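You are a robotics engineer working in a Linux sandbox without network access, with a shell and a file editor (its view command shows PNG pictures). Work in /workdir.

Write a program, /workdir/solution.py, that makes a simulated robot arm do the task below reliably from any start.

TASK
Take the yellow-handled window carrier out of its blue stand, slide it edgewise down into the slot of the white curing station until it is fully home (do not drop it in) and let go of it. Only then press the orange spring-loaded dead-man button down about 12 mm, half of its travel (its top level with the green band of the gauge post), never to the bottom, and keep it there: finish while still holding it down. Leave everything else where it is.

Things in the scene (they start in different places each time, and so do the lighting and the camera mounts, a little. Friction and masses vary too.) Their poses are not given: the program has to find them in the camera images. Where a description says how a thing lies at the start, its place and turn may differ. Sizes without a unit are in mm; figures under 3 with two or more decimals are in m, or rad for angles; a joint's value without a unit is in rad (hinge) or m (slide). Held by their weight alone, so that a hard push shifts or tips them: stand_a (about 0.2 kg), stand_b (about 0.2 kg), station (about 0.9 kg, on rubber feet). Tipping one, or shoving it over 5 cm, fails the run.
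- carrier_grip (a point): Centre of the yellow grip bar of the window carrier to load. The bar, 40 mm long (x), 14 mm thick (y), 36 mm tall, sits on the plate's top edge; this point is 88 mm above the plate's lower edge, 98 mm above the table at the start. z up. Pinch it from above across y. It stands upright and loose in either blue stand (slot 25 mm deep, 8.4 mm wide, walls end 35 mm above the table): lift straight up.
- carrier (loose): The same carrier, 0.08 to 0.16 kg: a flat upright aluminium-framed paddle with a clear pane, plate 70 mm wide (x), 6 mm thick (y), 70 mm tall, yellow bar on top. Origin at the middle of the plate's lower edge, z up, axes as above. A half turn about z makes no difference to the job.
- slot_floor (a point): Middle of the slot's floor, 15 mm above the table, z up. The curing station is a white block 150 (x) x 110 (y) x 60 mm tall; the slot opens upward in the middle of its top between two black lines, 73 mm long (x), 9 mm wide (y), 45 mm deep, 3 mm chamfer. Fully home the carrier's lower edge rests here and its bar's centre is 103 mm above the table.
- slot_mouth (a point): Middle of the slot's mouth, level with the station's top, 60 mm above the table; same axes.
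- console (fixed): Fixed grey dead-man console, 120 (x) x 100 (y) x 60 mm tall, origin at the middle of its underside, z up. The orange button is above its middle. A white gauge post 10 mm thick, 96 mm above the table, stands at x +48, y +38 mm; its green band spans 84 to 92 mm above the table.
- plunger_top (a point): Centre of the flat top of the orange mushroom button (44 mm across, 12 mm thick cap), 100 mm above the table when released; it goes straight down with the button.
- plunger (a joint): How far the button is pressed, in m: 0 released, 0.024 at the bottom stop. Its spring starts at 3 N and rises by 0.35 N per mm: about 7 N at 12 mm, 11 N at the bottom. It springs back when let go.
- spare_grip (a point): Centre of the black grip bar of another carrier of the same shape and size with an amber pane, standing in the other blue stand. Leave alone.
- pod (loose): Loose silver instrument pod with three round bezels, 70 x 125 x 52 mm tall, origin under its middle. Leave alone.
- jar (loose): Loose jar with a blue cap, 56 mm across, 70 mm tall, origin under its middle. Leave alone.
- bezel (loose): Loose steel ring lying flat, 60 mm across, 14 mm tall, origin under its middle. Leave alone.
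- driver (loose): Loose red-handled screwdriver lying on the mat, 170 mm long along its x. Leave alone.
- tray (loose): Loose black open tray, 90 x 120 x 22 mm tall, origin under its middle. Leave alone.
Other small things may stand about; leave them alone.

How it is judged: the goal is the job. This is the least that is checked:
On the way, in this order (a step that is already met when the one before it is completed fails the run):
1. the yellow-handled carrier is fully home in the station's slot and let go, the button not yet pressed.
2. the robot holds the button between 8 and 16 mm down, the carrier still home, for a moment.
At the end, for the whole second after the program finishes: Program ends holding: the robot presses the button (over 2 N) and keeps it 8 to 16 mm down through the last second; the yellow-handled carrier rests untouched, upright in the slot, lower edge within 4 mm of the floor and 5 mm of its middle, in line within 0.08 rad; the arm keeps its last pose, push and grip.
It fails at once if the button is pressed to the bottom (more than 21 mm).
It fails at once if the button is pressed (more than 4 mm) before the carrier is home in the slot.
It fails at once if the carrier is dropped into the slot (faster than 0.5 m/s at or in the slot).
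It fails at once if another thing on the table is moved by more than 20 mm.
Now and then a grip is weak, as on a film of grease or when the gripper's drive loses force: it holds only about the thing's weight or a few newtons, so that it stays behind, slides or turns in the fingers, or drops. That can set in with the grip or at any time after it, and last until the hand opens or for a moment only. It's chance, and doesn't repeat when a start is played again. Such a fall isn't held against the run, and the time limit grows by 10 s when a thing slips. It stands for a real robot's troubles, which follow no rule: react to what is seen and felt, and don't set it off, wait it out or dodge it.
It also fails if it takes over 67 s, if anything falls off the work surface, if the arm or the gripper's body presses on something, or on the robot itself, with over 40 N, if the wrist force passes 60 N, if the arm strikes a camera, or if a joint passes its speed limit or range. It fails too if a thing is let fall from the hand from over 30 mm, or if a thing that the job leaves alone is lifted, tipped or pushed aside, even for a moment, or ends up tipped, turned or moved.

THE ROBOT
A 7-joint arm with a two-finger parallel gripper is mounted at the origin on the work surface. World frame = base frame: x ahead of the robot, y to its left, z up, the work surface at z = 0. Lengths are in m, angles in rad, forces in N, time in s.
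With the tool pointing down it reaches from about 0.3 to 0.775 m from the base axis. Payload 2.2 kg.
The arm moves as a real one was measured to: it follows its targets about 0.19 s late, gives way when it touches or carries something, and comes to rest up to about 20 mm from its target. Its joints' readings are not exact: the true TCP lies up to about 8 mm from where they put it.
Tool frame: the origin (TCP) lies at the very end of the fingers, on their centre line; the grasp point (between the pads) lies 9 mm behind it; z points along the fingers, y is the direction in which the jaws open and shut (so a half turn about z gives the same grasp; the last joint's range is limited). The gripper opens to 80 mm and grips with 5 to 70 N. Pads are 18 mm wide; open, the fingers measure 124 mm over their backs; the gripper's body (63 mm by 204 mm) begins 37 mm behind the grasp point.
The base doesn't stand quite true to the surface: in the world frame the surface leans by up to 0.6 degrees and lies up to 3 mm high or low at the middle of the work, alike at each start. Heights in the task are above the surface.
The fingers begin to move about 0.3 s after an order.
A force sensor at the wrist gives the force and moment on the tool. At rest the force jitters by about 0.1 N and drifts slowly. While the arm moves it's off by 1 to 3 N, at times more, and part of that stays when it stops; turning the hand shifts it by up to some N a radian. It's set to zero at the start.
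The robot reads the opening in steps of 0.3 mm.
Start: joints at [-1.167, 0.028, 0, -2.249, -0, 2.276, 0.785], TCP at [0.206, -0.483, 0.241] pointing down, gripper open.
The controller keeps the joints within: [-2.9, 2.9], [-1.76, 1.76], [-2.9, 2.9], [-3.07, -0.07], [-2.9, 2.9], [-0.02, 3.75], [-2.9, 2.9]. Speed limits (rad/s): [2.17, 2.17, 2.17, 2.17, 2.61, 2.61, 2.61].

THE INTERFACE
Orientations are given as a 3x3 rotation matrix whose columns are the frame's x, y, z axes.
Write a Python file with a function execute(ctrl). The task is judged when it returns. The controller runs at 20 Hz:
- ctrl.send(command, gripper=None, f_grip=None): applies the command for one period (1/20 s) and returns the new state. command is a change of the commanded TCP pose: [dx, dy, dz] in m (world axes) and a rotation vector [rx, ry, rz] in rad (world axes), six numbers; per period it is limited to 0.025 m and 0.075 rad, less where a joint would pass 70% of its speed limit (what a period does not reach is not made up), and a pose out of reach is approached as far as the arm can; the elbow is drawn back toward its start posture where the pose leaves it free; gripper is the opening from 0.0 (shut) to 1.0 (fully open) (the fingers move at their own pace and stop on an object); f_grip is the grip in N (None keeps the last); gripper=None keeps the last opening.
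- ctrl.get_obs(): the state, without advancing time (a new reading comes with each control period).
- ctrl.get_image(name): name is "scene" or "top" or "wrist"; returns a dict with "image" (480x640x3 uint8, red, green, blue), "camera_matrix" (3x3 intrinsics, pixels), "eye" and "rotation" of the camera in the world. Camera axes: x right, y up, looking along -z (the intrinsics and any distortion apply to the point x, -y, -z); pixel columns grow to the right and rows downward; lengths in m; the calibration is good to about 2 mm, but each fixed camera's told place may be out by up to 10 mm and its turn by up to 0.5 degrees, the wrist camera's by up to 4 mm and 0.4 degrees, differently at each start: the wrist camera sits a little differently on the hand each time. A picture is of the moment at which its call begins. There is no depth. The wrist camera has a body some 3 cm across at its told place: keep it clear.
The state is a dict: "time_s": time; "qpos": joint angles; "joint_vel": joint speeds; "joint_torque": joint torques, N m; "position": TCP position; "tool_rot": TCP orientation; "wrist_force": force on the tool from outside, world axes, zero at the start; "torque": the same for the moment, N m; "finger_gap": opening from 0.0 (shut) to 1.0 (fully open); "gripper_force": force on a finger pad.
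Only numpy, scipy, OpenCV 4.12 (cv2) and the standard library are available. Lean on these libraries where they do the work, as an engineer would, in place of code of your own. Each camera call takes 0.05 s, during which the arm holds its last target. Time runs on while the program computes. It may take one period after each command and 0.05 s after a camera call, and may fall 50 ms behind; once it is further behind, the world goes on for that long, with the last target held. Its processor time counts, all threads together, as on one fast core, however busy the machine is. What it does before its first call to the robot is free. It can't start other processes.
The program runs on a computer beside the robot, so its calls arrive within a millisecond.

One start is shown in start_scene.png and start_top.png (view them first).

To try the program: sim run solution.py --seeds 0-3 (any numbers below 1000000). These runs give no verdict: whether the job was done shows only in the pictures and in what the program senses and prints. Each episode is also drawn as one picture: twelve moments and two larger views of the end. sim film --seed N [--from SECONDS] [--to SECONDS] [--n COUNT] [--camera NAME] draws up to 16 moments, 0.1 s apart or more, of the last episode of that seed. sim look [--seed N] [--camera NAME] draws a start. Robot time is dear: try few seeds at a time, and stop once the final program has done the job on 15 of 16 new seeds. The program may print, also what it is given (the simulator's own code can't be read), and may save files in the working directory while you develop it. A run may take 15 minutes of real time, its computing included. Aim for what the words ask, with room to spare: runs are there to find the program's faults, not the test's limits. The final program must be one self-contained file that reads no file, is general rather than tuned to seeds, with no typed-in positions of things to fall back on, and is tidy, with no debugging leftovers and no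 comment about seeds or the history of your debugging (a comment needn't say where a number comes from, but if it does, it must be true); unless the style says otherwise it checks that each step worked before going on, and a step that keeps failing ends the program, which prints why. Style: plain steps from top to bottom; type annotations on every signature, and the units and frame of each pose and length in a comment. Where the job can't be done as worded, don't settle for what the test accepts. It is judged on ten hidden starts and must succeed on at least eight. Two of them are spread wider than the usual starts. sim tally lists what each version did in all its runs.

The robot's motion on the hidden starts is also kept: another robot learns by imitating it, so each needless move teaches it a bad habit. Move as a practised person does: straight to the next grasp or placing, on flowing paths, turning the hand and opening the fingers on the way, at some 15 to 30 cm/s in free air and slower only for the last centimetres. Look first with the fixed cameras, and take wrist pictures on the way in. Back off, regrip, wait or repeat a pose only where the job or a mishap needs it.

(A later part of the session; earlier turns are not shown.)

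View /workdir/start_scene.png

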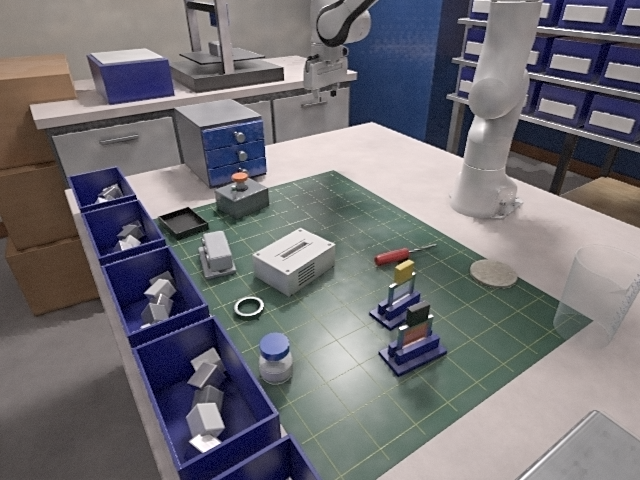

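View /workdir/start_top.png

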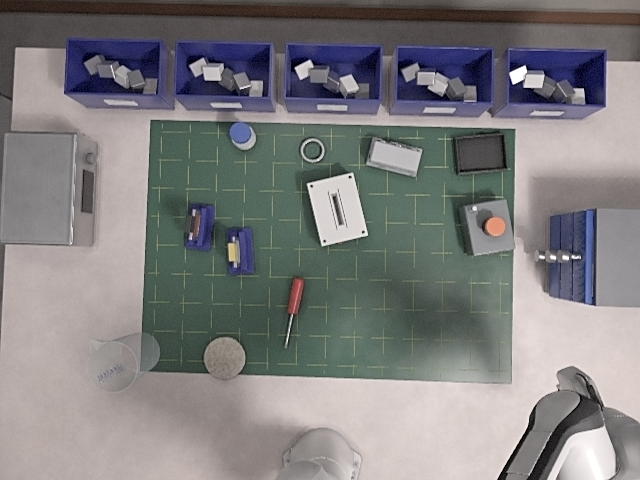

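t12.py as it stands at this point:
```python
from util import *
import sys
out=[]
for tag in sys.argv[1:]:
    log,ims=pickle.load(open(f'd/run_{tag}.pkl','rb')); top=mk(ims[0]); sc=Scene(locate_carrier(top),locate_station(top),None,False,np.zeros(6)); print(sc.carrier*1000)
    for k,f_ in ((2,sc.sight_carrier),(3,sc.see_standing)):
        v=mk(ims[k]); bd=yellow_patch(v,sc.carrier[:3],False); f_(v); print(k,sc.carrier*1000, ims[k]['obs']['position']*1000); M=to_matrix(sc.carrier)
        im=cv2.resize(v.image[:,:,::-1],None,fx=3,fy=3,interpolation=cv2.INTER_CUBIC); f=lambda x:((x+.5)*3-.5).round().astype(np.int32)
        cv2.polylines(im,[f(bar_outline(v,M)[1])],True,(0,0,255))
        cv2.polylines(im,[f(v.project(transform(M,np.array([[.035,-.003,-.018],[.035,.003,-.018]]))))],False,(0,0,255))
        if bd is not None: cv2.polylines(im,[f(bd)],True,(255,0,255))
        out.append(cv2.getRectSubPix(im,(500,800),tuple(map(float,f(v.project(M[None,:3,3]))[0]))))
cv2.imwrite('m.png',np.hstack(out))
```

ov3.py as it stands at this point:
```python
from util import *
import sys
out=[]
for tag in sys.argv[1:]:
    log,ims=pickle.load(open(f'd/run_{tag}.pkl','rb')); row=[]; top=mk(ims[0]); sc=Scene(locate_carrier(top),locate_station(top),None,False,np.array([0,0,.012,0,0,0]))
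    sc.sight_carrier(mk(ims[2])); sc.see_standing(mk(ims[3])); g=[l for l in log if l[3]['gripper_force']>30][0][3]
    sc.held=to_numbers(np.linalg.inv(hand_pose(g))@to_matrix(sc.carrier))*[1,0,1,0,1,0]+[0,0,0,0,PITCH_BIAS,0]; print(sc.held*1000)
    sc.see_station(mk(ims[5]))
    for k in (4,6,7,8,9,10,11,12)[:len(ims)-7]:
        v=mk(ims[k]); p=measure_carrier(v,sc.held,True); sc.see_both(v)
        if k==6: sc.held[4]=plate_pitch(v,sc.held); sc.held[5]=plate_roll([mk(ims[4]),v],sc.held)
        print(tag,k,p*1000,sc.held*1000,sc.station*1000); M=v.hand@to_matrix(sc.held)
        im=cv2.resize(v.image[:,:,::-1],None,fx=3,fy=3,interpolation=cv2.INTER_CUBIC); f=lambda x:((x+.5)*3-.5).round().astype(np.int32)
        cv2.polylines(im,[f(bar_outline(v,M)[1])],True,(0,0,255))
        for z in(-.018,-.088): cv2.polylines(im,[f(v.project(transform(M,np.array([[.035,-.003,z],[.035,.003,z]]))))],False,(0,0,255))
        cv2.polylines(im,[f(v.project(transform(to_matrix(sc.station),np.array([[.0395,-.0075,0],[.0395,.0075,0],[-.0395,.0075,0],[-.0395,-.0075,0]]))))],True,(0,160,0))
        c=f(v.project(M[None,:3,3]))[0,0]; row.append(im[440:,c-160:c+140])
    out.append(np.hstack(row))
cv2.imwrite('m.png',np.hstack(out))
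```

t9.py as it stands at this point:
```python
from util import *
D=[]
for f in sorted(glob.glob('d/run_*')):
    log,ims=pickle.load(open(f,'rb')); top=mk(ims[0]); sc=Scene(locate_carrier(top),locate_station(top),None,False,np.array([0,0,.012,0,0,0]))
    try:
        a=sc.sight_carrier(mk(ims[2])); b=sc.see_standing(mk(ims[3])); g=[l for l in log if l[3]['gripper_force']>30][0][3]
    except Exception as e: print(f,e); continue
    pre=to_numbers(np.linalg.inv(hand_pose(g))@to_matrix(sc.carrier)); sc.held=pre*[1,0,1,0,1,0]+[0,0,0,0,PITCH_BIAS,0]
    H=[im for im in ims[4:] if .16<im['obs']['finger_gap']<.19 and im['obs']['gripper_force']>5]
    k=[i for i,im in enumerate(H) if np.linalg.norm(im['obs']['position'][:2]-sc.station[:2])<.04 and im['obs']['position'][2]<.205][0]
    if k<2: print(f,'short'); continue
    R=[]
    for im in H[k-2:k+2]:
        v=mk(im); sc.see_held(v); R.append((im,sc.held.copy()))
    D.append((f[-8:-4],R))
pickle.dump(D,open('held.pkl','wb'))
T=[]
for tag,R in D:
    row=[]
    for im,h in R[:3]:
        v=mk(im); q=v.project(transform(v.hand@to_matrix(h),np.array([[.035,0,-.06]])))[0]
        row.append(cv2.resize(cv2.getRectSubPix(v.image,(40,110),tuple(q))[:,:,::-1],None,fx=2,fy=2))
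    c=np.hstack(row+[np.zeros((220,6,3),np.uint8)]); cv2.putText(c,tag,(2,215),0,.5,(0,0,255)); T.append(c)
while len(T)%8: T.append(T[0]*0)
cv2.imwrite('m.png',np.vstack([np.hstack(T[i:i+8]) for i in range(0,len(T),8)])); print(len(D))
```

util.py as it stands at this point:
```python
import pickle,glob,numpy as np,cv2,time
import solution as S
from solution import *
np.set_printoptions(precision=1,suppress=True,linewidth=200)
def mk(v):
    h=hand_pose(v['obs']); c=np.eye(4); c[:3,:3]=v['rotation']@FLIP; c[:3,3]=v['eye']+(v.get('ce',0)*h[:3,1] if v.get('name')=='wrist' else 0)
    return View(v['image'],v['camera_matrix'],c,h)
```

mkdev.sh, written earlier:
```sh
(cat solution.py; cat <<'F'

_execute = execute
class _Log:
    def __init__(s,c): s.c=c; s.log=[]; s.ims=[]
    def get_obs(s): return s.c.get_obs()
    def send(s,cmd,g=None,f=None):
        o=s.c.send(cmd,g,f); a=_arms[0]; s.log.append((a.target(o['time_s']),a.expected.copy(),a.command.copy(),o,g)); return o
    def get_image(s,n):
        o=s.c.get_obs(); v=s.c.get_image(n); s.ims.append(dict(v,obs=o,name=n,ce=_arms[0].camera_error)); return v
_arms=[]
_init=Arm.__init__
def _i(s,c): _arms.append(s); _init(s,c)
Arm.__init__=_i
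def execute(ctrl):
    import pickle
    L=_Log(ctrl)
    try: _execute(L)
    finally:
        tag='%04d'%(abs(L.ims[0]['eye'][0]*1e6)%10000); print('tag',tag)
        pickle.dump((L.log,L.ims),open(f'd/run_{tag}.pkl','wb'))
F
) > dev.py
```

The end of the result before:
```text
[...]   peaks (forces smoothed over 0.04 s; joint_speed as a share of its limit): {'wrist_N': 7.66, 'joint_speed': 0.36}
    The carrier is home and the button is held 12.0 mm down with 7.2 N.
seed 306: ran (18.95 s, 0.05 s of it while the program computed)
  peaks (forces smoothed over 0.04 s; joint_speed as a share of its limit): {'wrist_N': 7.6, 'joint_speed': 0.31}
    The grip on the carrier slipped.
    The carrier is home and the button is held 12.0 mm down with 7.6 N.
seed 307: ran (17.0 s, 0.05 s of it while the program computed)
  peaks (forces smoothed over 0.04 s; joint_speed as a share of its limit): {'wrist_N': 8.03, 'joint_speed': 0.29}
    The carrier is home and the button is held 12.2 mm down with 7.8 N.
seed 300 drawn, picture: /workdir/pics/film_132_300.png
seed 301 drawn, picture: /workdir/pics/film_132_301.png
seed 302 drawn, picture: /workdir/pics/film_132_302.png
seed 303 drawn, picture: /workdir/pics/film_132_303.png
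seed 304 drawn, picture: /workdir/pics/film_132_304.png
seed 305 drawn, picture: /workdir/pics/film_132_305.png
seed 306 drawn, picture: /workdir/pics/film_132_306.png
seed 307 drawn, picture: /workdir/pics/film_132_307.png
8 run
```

```bash
cd /workdir && sim film --seed 300 --from 4.8 --to 14 --n 16 --camera wrist; sh mkdev.sh && sim run dev.py --seeds 300 2>&1 | grep -v -e drawn -e printed | tee o.txt; ls -t pics | head -4
```

```text
picture: /workdir/pics/part_0_300.png
seed 300: ran (17.7 s)
  peaks (forces smoothed over 0.04 s; joint_speed as a share of its limit): {'wrist_N': 8.11, 'joint_speed': 0.46}
    5.90 carrier True [ 7.  -0.  11.5  0.5 15.8 12.5] 50
    11.05 mouth [ 0.6 -0.4] maxF [0.9 1.2 3.5] [-1.   1.   4.3] h -46.1
       rel [ 0.1 -0.4 42.1] True
    The carrier is home and the button is held 12.2 mm down with 7.1 N.
    tag 1597
1 run
film_133_300.png
part_0_300.png
film_132_307.png
film_132_306.png
```

View /workdir/pics/part_0_300.png

```bash
cd /workdir && python t12.py 1597 && cp m.png m1.png && python ov3.py 1597
```

View /workdir/m1.png

View /workdir/m.png

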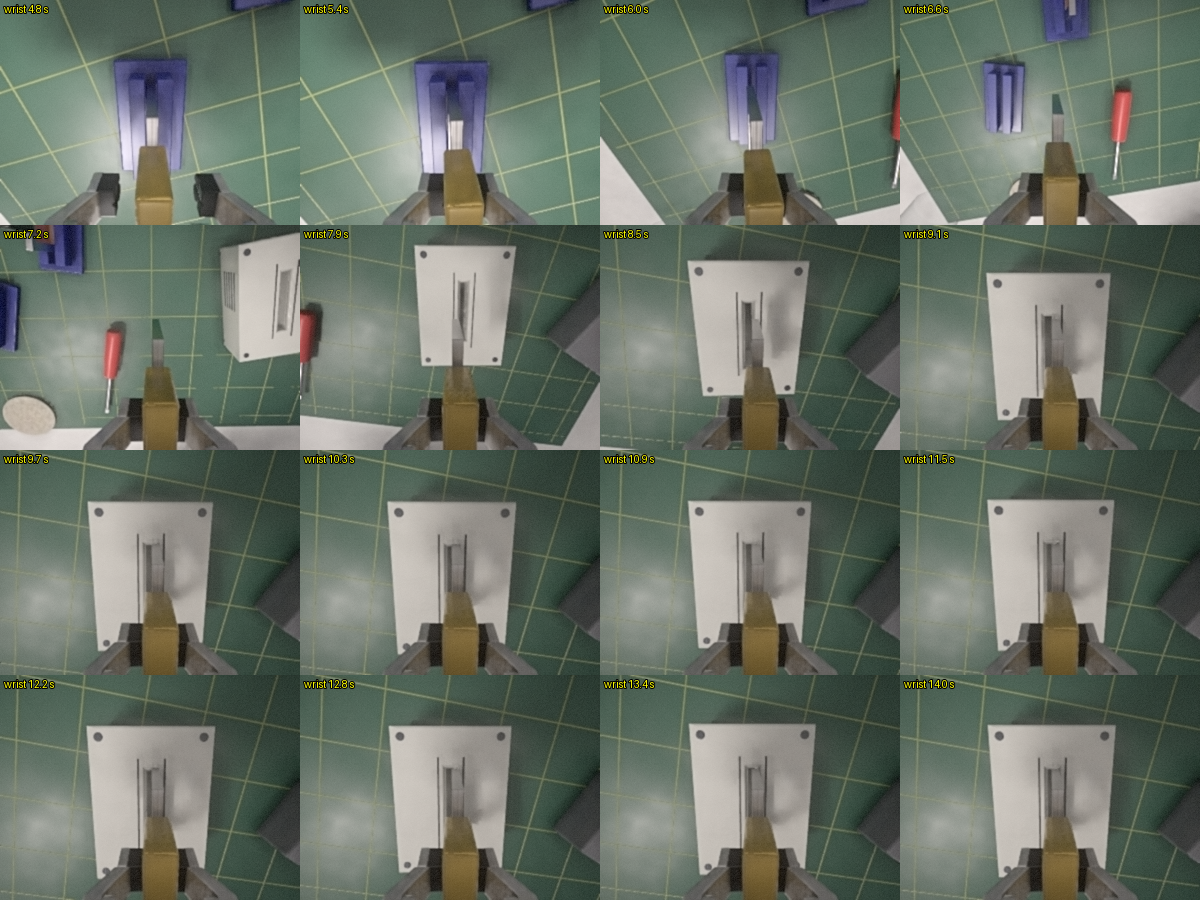

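```text
[ 435.  240.   98. -300.    0.    0.]
2 [ 436.2  248.    98.  -100.4    0.     0. ] [423.2 207.9 181. ]
3 [ 430.5  245.9   91.9 -302.1    0.    -0. ] [436.2 246.1 152.3]
[ -1.4   0.   12.2   0.  -17.3   0. ]
1597 4 [ 5.6 -0.  23.8  0.5 -1.5 12.5] [  5.6  -0.   23.8   0.  -17.3   0. ] [ 469.9 -165.8   66.8  178.1   -5.1  -18. ]
1597 6 [ 6.3  0.  24.4  1.1  6.   2.6] [  6.3   0.   24.4   0.  -14.8  40. ] [ 469.6 -165.1   65.1  179.7   -6.8  -19. ]
1597 7 [ 5.8  0.2 24.  -0.2  6.4 40.1] [  5.8   0.2  24.    0.  -14.8  40. ] [ 469.3 -163.5   64.9  180.2   -6.8  -19. ]
1597 8 [ 6.   0.1 23.9  0.3 -6.2 40. ] [  6.    0.1  23.9   0.  -14.8  40. ] [ 469.3 -163.5   64.9  180.2   -6.8  -19. ]
```

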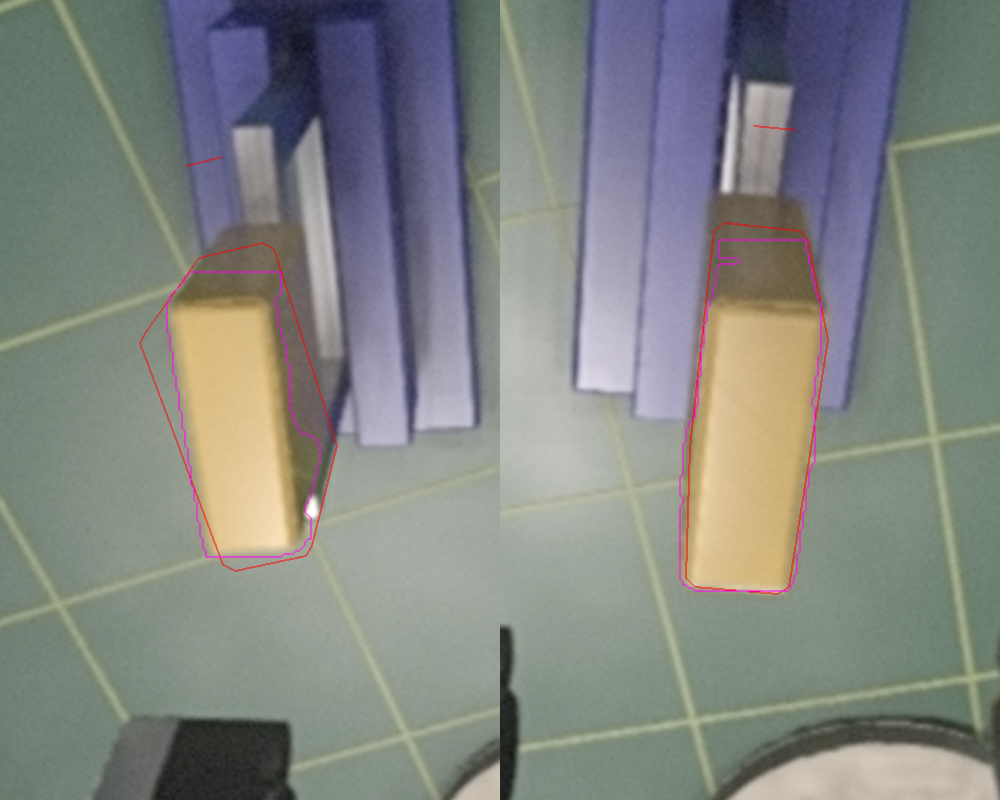

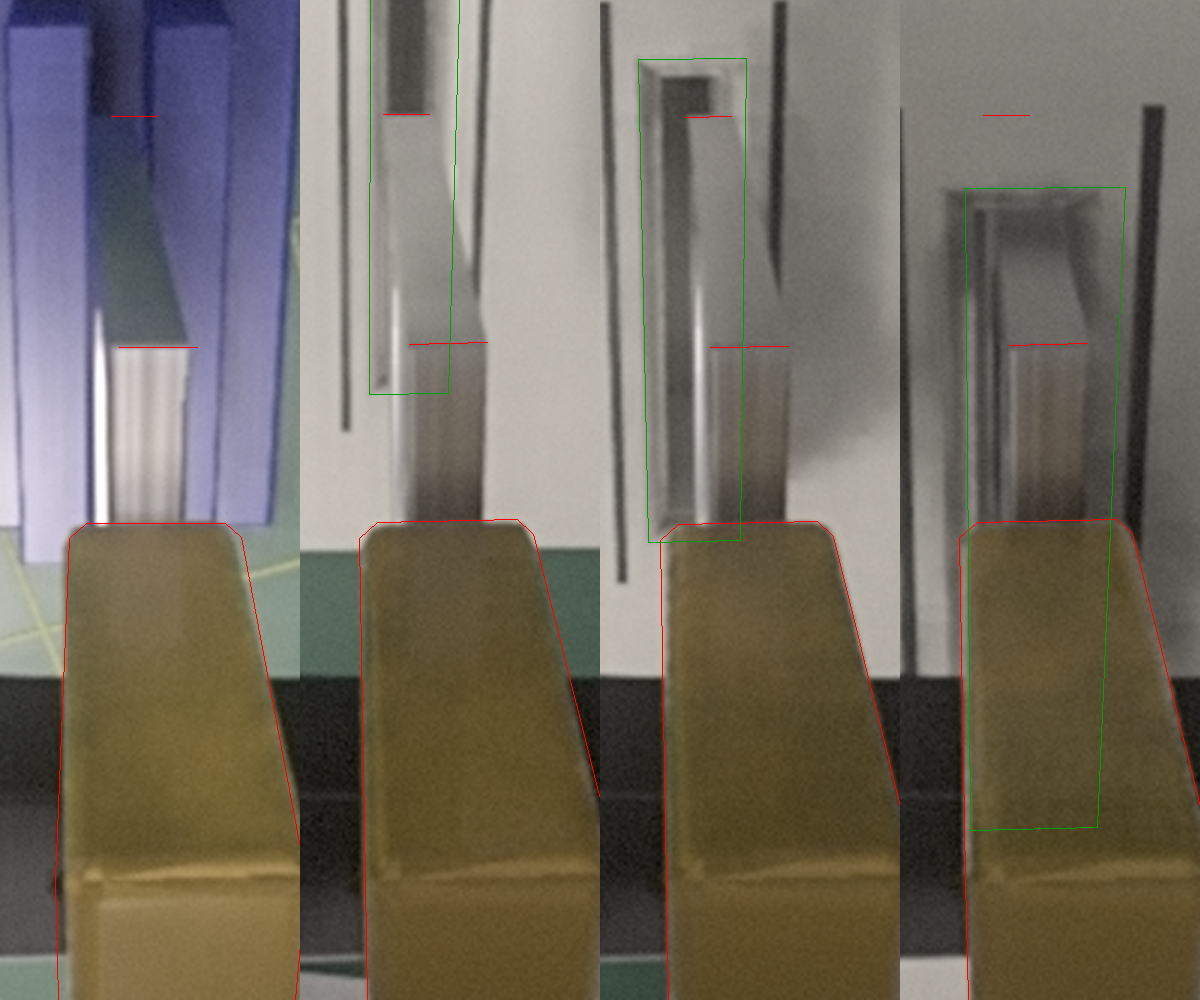

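```bash
cd /workdir && python - <<'E'
import cv2,numpy as np
a=cv2.imread('pics/film_132_300.png'); b=cv2.imread('pics/part_0_300.png'); print(a.shape)
w=cv2.resize(a[675+100:675+450,230:400],None,fx=3,fy=3,interpolation=cv2.INTER_CUBIC)
T=[cv2.resize(b[r*225+50:r*225+225,c*300+120:c*300+195],None,fx=6,fy=6,interpolation=cv2.INTER_CUBIC) for r,c in((0,2),(0,3),(1,2),(1,3),(2,1))]
cv2.imwrite('m.png',np.hstack([w]+T))
E
```

View /workdir/m.png

```text
(1125, 1200, 3)
```

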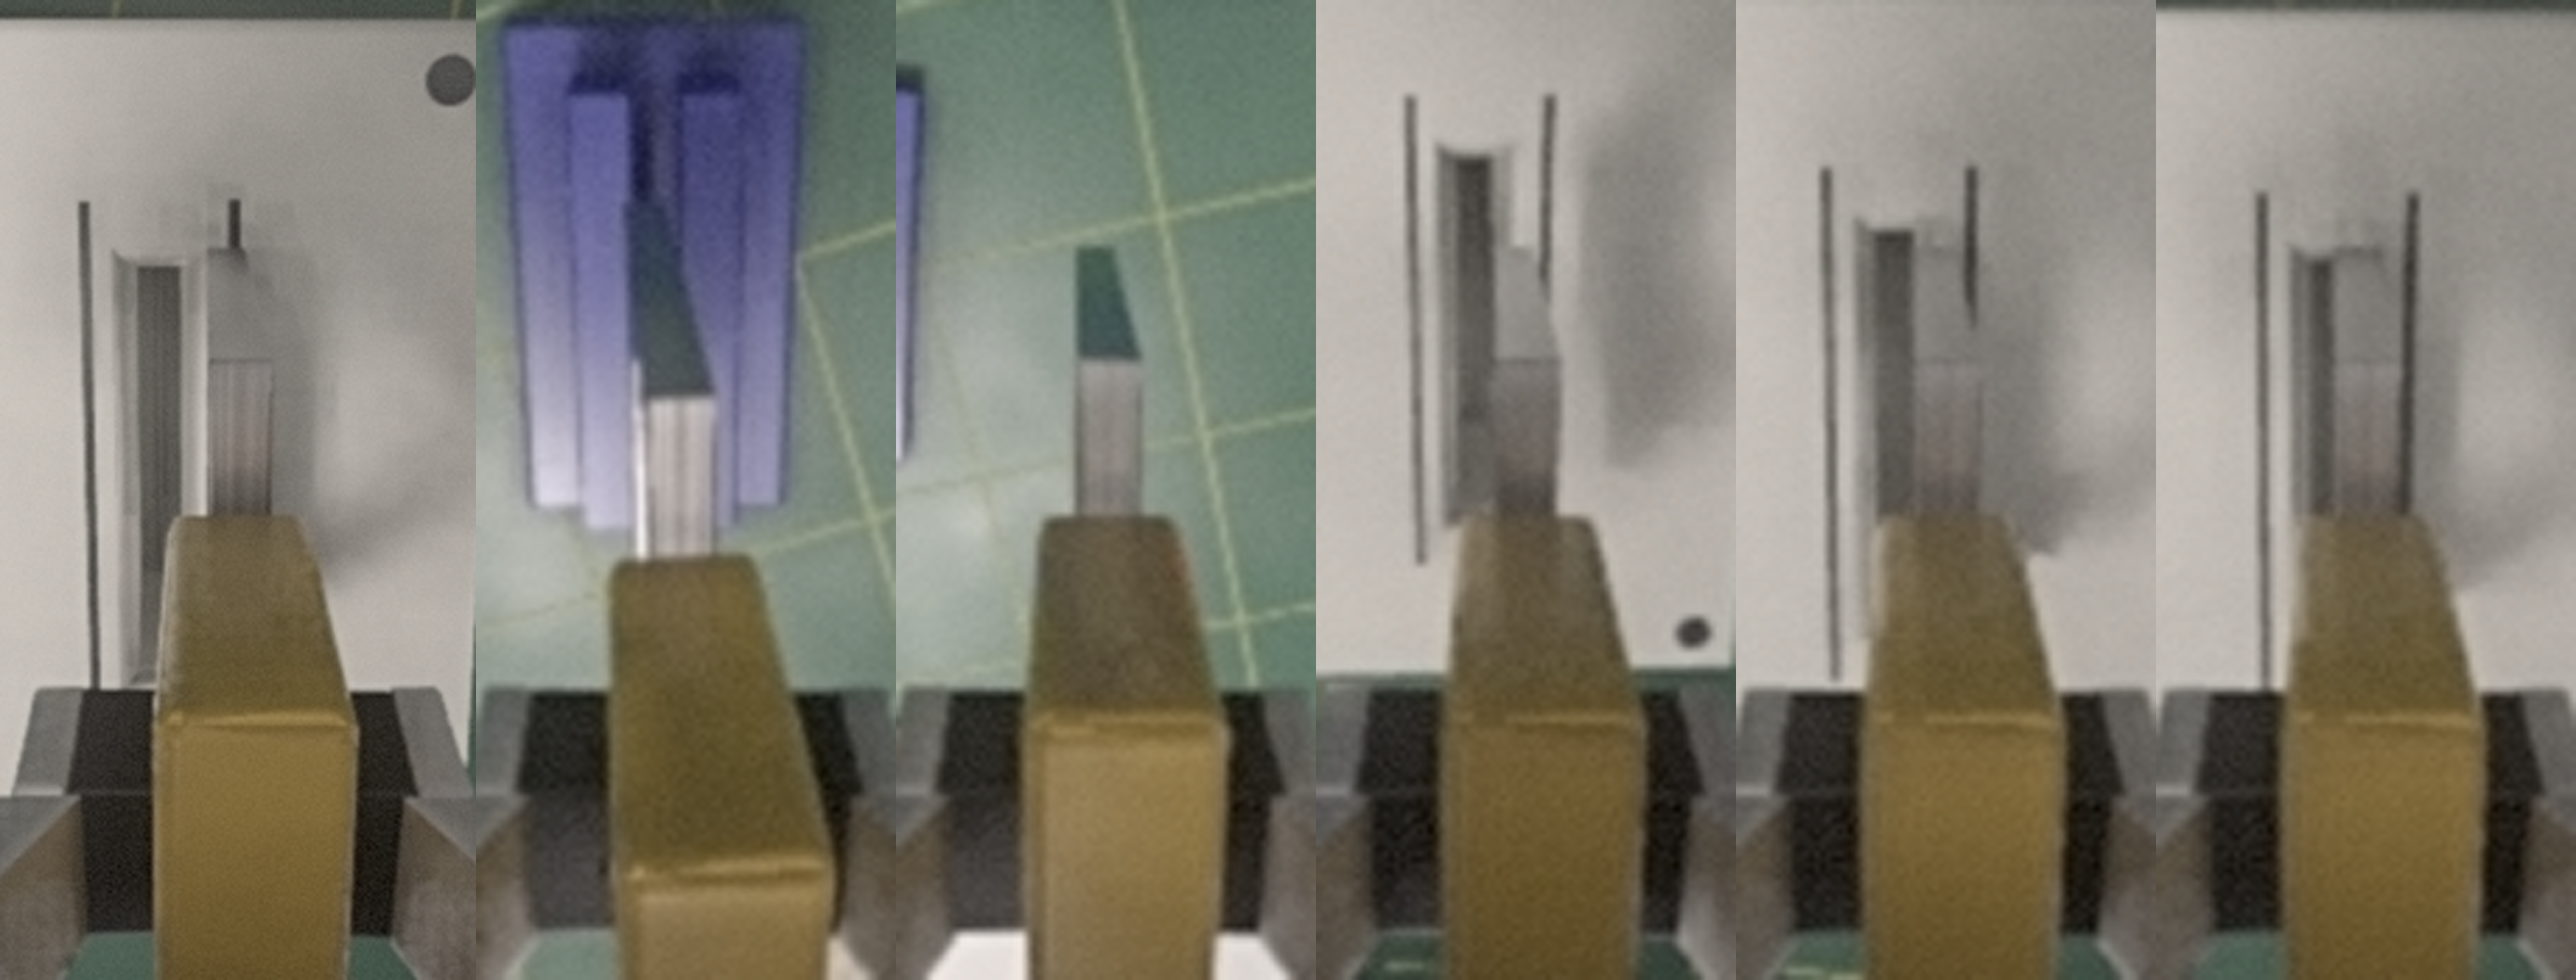

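```bash
cd /workdir && cp solution.py v13.py && python t9.py && cat > t18.py <<'E'
from util import *
D=pickle.load(open('held.pkl','rb'))
def edge_strengths(views,poses,points,axis):
    hand=np.vstack([transform(to_matrix(p),points) for p in poses])
    px=views[-1].project(transform(views[-1].hand,hand)).astype(np.float32).reshape(len(poses),-1,2)
    return np.array([cv2.remap(cv2.Sobel(cv2.GaussianBlur(v.image,(0,0),.8),cv2.CV_32F,1-axis,axis),px,None,cv2.INTER_LINEAR) for v in views])
out=[];PR=[]
for tag,R in D:
    V=[mk(im) for im,h in R]; h=R[2][1].copy(); h[4]=-.019
    rolls=np.linspace(-.07,.07,71); sides=np.array([[.035,s*.003,z-.088] for s in(-1,1) for z in np.linspace(.003,.033,16)])
    e=np.sqrt(np.linalg.norm(edge_strengths(V,[np.r_[h[:5],r] for r in rolls],sides,0),axis=3)).reshape(4,71,2,-1).mean(3)
    rr=[rolls[e[list(k)].sum(0).prod(1).argmax()]*88 for k in((0,1,2,3),(1,2),(1,2,3),(2,),(2,3),(3,))]
    if np.ptp(rr)>1: print(tag,np.array(rr))
    h[5]=rr[2]/88
    ps=-.019+np.linspace(.13,-.13,131); end=np.array([[.035,y,-.088] for y in np.linspace(-.002,.002,9)])
    g=np.linalg.norm(edge_strengths(V,[np.r_[h[:4],p,h[5]] for p in ps],end,1).mean(2),axis=2); PR.append((tag,ps,g))
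    c=np.full((150,262,3),255,np.uint8)
    for y,col in zip(g,((255,0,0),(0,160,0),(0,0,255),(0,0,0))): cv2.polylines(c,[np.c_[np.arange(131)*2,149-np.sqrt(y)*8].astype(np.int32)],False,col,1,cv2.LINE_AA)
    cv2.putText(c,tag,(2,12),0,.45,0); c[:,-1]=128; out.append(c)
pickle.dump(PR,open('pr.pkl','wb'))
while len(out)%8: out.append(out[0]*0)
cv2.imwrite('m.png',np.vstack([np.hstack(out[i:i+8]) for i in range(0,len(out),8)]))
E
python t18.py
python - <<'E'
import os; os.chdir('/workdir')
from util import *
for f in sorted(glob.glob('d/run_*'),key=os.path.getmtime)[-12:]:
    log,ims=pickle.load(open(f,'rb')); t=np.array([l[3]['time_s'] for l in log]); d=np.diff(t); print(f,t[0],[(round(a,2),round(b,2)) for a,b in zip(t,d) if b>.105])
E
```

View /workdir/m.png

```text
60
0252 [-0.4 -0.5 -0.5  6.2 -0.4 -0.5]
0478 [ 0.4  0.2  0.4 -6.   0.2  0.2]
1406 [ 1.1  1.1  1.1  1.1  1.2 -6.2]
1597 [ 3.5 -4.   3.5 -3.9  3.5  3.5]
2660 [-0.4  6.2 -0.4  6.2  6.2  6.2]
3321 [ 0.   0.   0.   0.   0.  -5.3]
4666 [ 1.1  1.1  1.1 -6.2  1.1  1.1]
4808 [ 1.1  1.1  1.1  1.1  1.1 -5.3]
5094 [ 1.1  1.1  0.9  0.9  0.9 -6.2]
5275 [ 0.7 -6.2  0.7 -6.2  0.7  0.7]
5542 [ 1.6 -5.6  1.6 -5.6 -6.   1.6]
5581 [ 0.5  0.4  0.4  0.5  0.4 -6.2]
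5703 [-0.7 -0.4 -0.7  5.5 -0.4 -0.7]
6681 [ 0.4  0.   0.2 -5.8  0.4  0.4]
6712 [ 0.4  0.2  0.4 -6.2 -6.2  0.5]
6768 [-0.9 -0.7 -0.9 -0.5 -0.7 -5.8]
7537 [ 0.7 -5.8 -5.8  0.9  0.7  0.7]
8589 [ 1.2  1.2  1.2 -5.3  1.2  1.2]
8850 [ 1.1  0.9  1.1 -6.2  1.1  1.1]
9284 [ 0.2 -6.2  0.  -6.2  0.   0. ]
9848 [ 0.5  0.5  0.5  0.5  0.5 -4.4]
d/run_8290.pkl 0.2 []
d/run_8850.pkl 0.15 []
d/run_2177.pkl 0.2 []
d/run_8255.pkl 0.2083 []
d/run_5581.pkl 0.15 []
d/run_3400.pkl 0.15 []
d/run_7222.pkl 0.2083 []
d/run_3601.pkl 0.2 []
d/run_6489.pkl 0.2 []
d/run_5464.pkl 0.2 []
d/run_3321.pkl 0.2 []
d/run_1597.pkl 0.15 []
```

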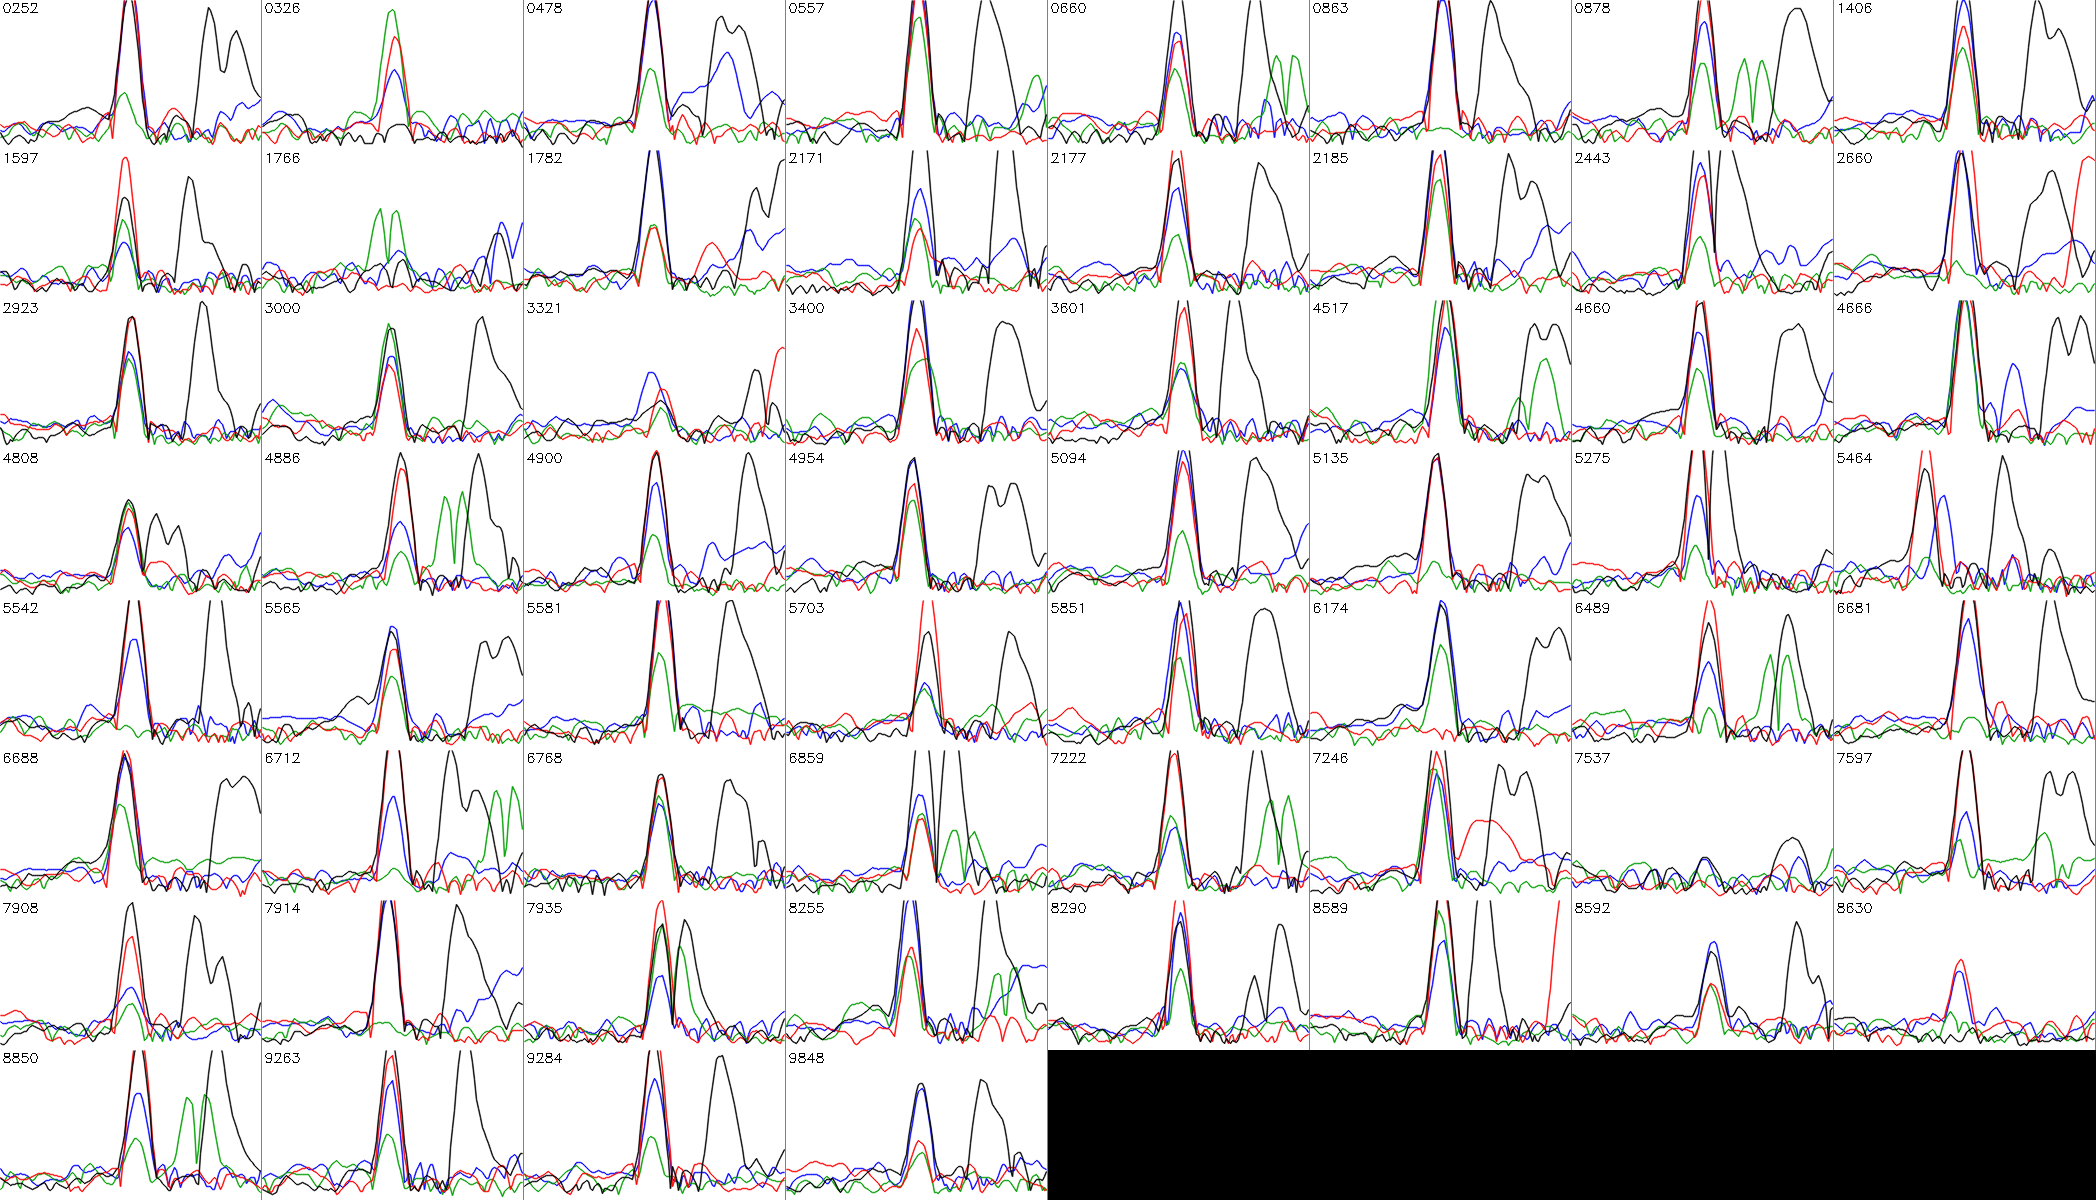

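```bash
cd /workdir && cat > t19.py <<'E'
from util import *
exec(open('t18.py').read().split('out=[]')[0])
subs=((0,1,2,3),(0,1,2),(1,2),(1,2,3),(2,),(2,3),(3,),(0,),(1,))
rolls=np.linspace(-.07,.07,71)
for top in (.033,.055):
  E=[]
  for tag,R in D:
    V=[mk(im) for im,h in R]; h=R[2][1].copy(); h[4]=-.019
    sides=np.array([[.035,s,z-.088] for s in(-.003,-.0012,0,.0012,.003) for z in np.linspace(.003,top,16)])
    E.append(np.sqrt(np.linalg.norm(edge_strengths(V,[np.r_[h[:5],r] for r in rolls],sides,0),axis=3)).reshape(4,71,5,-1).mean(3))
  for name,fn in (('prod',lambda e:e[:,0]*e[:,4]),('div',lambda e:e[:,0]*e[:,4]/e[:,1:4].mean(1)),('div2',lambda e:e[:,0]*e[:,4]/e[:,1:4].mean(1)**2),('divmax',lambda e:e[:,0]*e[:,4]/e[:,1:4].max(1)),('divmax2',lambda e:e[:,0]*e[:,4]/e[:,1:4].max(1)**2),('min',lambda e:np.minimum(e[:,0],e[:,4])-e[:,1:4].mean(1))):
    A=np.array([[rolls[fn(e[list(k)].mean(0)).argmax()]*88 for k in subs] for e in E]); d=A-A[:,:1]
    print(top,name,(abs(d)>1).sum(0),np.median(abs(d),0).round(2),'range',A[:,0].min().round(1),A[:,0].max().round(1),'mean %.2f'%A[:,0].mean())
E
python t19.py
```

```text
0.033 prod [ 0  3  6  1 13  3  8  2 22] [0.  0.  0.  0.  0.2 0.  0.2 0.2 0.2] range -6.2 3.5 mean 0.34
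0.033 div [ 0  0  0  0  0  0  1  1 20] [0.  0.  0.  0.  0.  0.  0.2 0.2 0.2] range -1.6 3.5 mean 0.48
0.033 div2 [ 0  0  0  0  0  0  1  0 19] [0.  0.  0.2 0.  0.2 0.  0.2 0.2 0.2] range -1.6 3.5 mean 0.51
0.033 divmax [ 0  0  1  0  0  0  2  1 21] [0.  0.  0.1 0.  0.1 0.  0.2 0.2 0.2] range -1.6 3.5 mean 0.48
0.033 divmax2 [ 0  0  0  0  1  0  2  0 21] [0.  0.  0.2 0.  0.2 0.2 0.2 0.2 0.3] range -1.6 3.7 mean 0.52
0.033 min [ 0  0  2  1  2  1  3  0 19] [0.  0.  0.2 0.2 0.2 0.2 0.2 0.2 0.3] range -1.8 3.2 mean 0.44
0.055 prod [ 0  0  3  1  6  1  3  3 16] [0.  0.  0.  0.  0.2 0.  0.2 0.2 0.2] range -1.8 3.5 mean 0.47
0.055 div [ 0  0  0  0  0  0  0  2 11] [0.  0.  0.  0.  0.2 0.  0.  0.2 0.2] range -1.8 3.5 mean 0.49
0.055 div2 [ 0  0  0  0  0  0  0  1 11] [0.  0.  0.  0.  0.2 0.  0.2 0.2 0.2] range -1.8 3.5 mean 0.53
0.055 divmax [ 0  0  0  0  0  0  0  0 14] [0.  0.  0.  0.  0.2 0.  0.2 0.2 0.2] range -1.8 3.5 mean 0.51
0.055 divmax2 [ 0  0  1  0  1  0  0  0 22] [0.  0.  0.2 0.  0.2 0.2 0.2 0.2 0.3] range -1.8 3.5 mean 0.53
0.055 min [ 0  0  1  0  0  0  1  1 11] [0.  0.2 0.2 0.  0.2 0.2 0.2 0.2 0.3] range -1.8 3.2 mean 0.45
```

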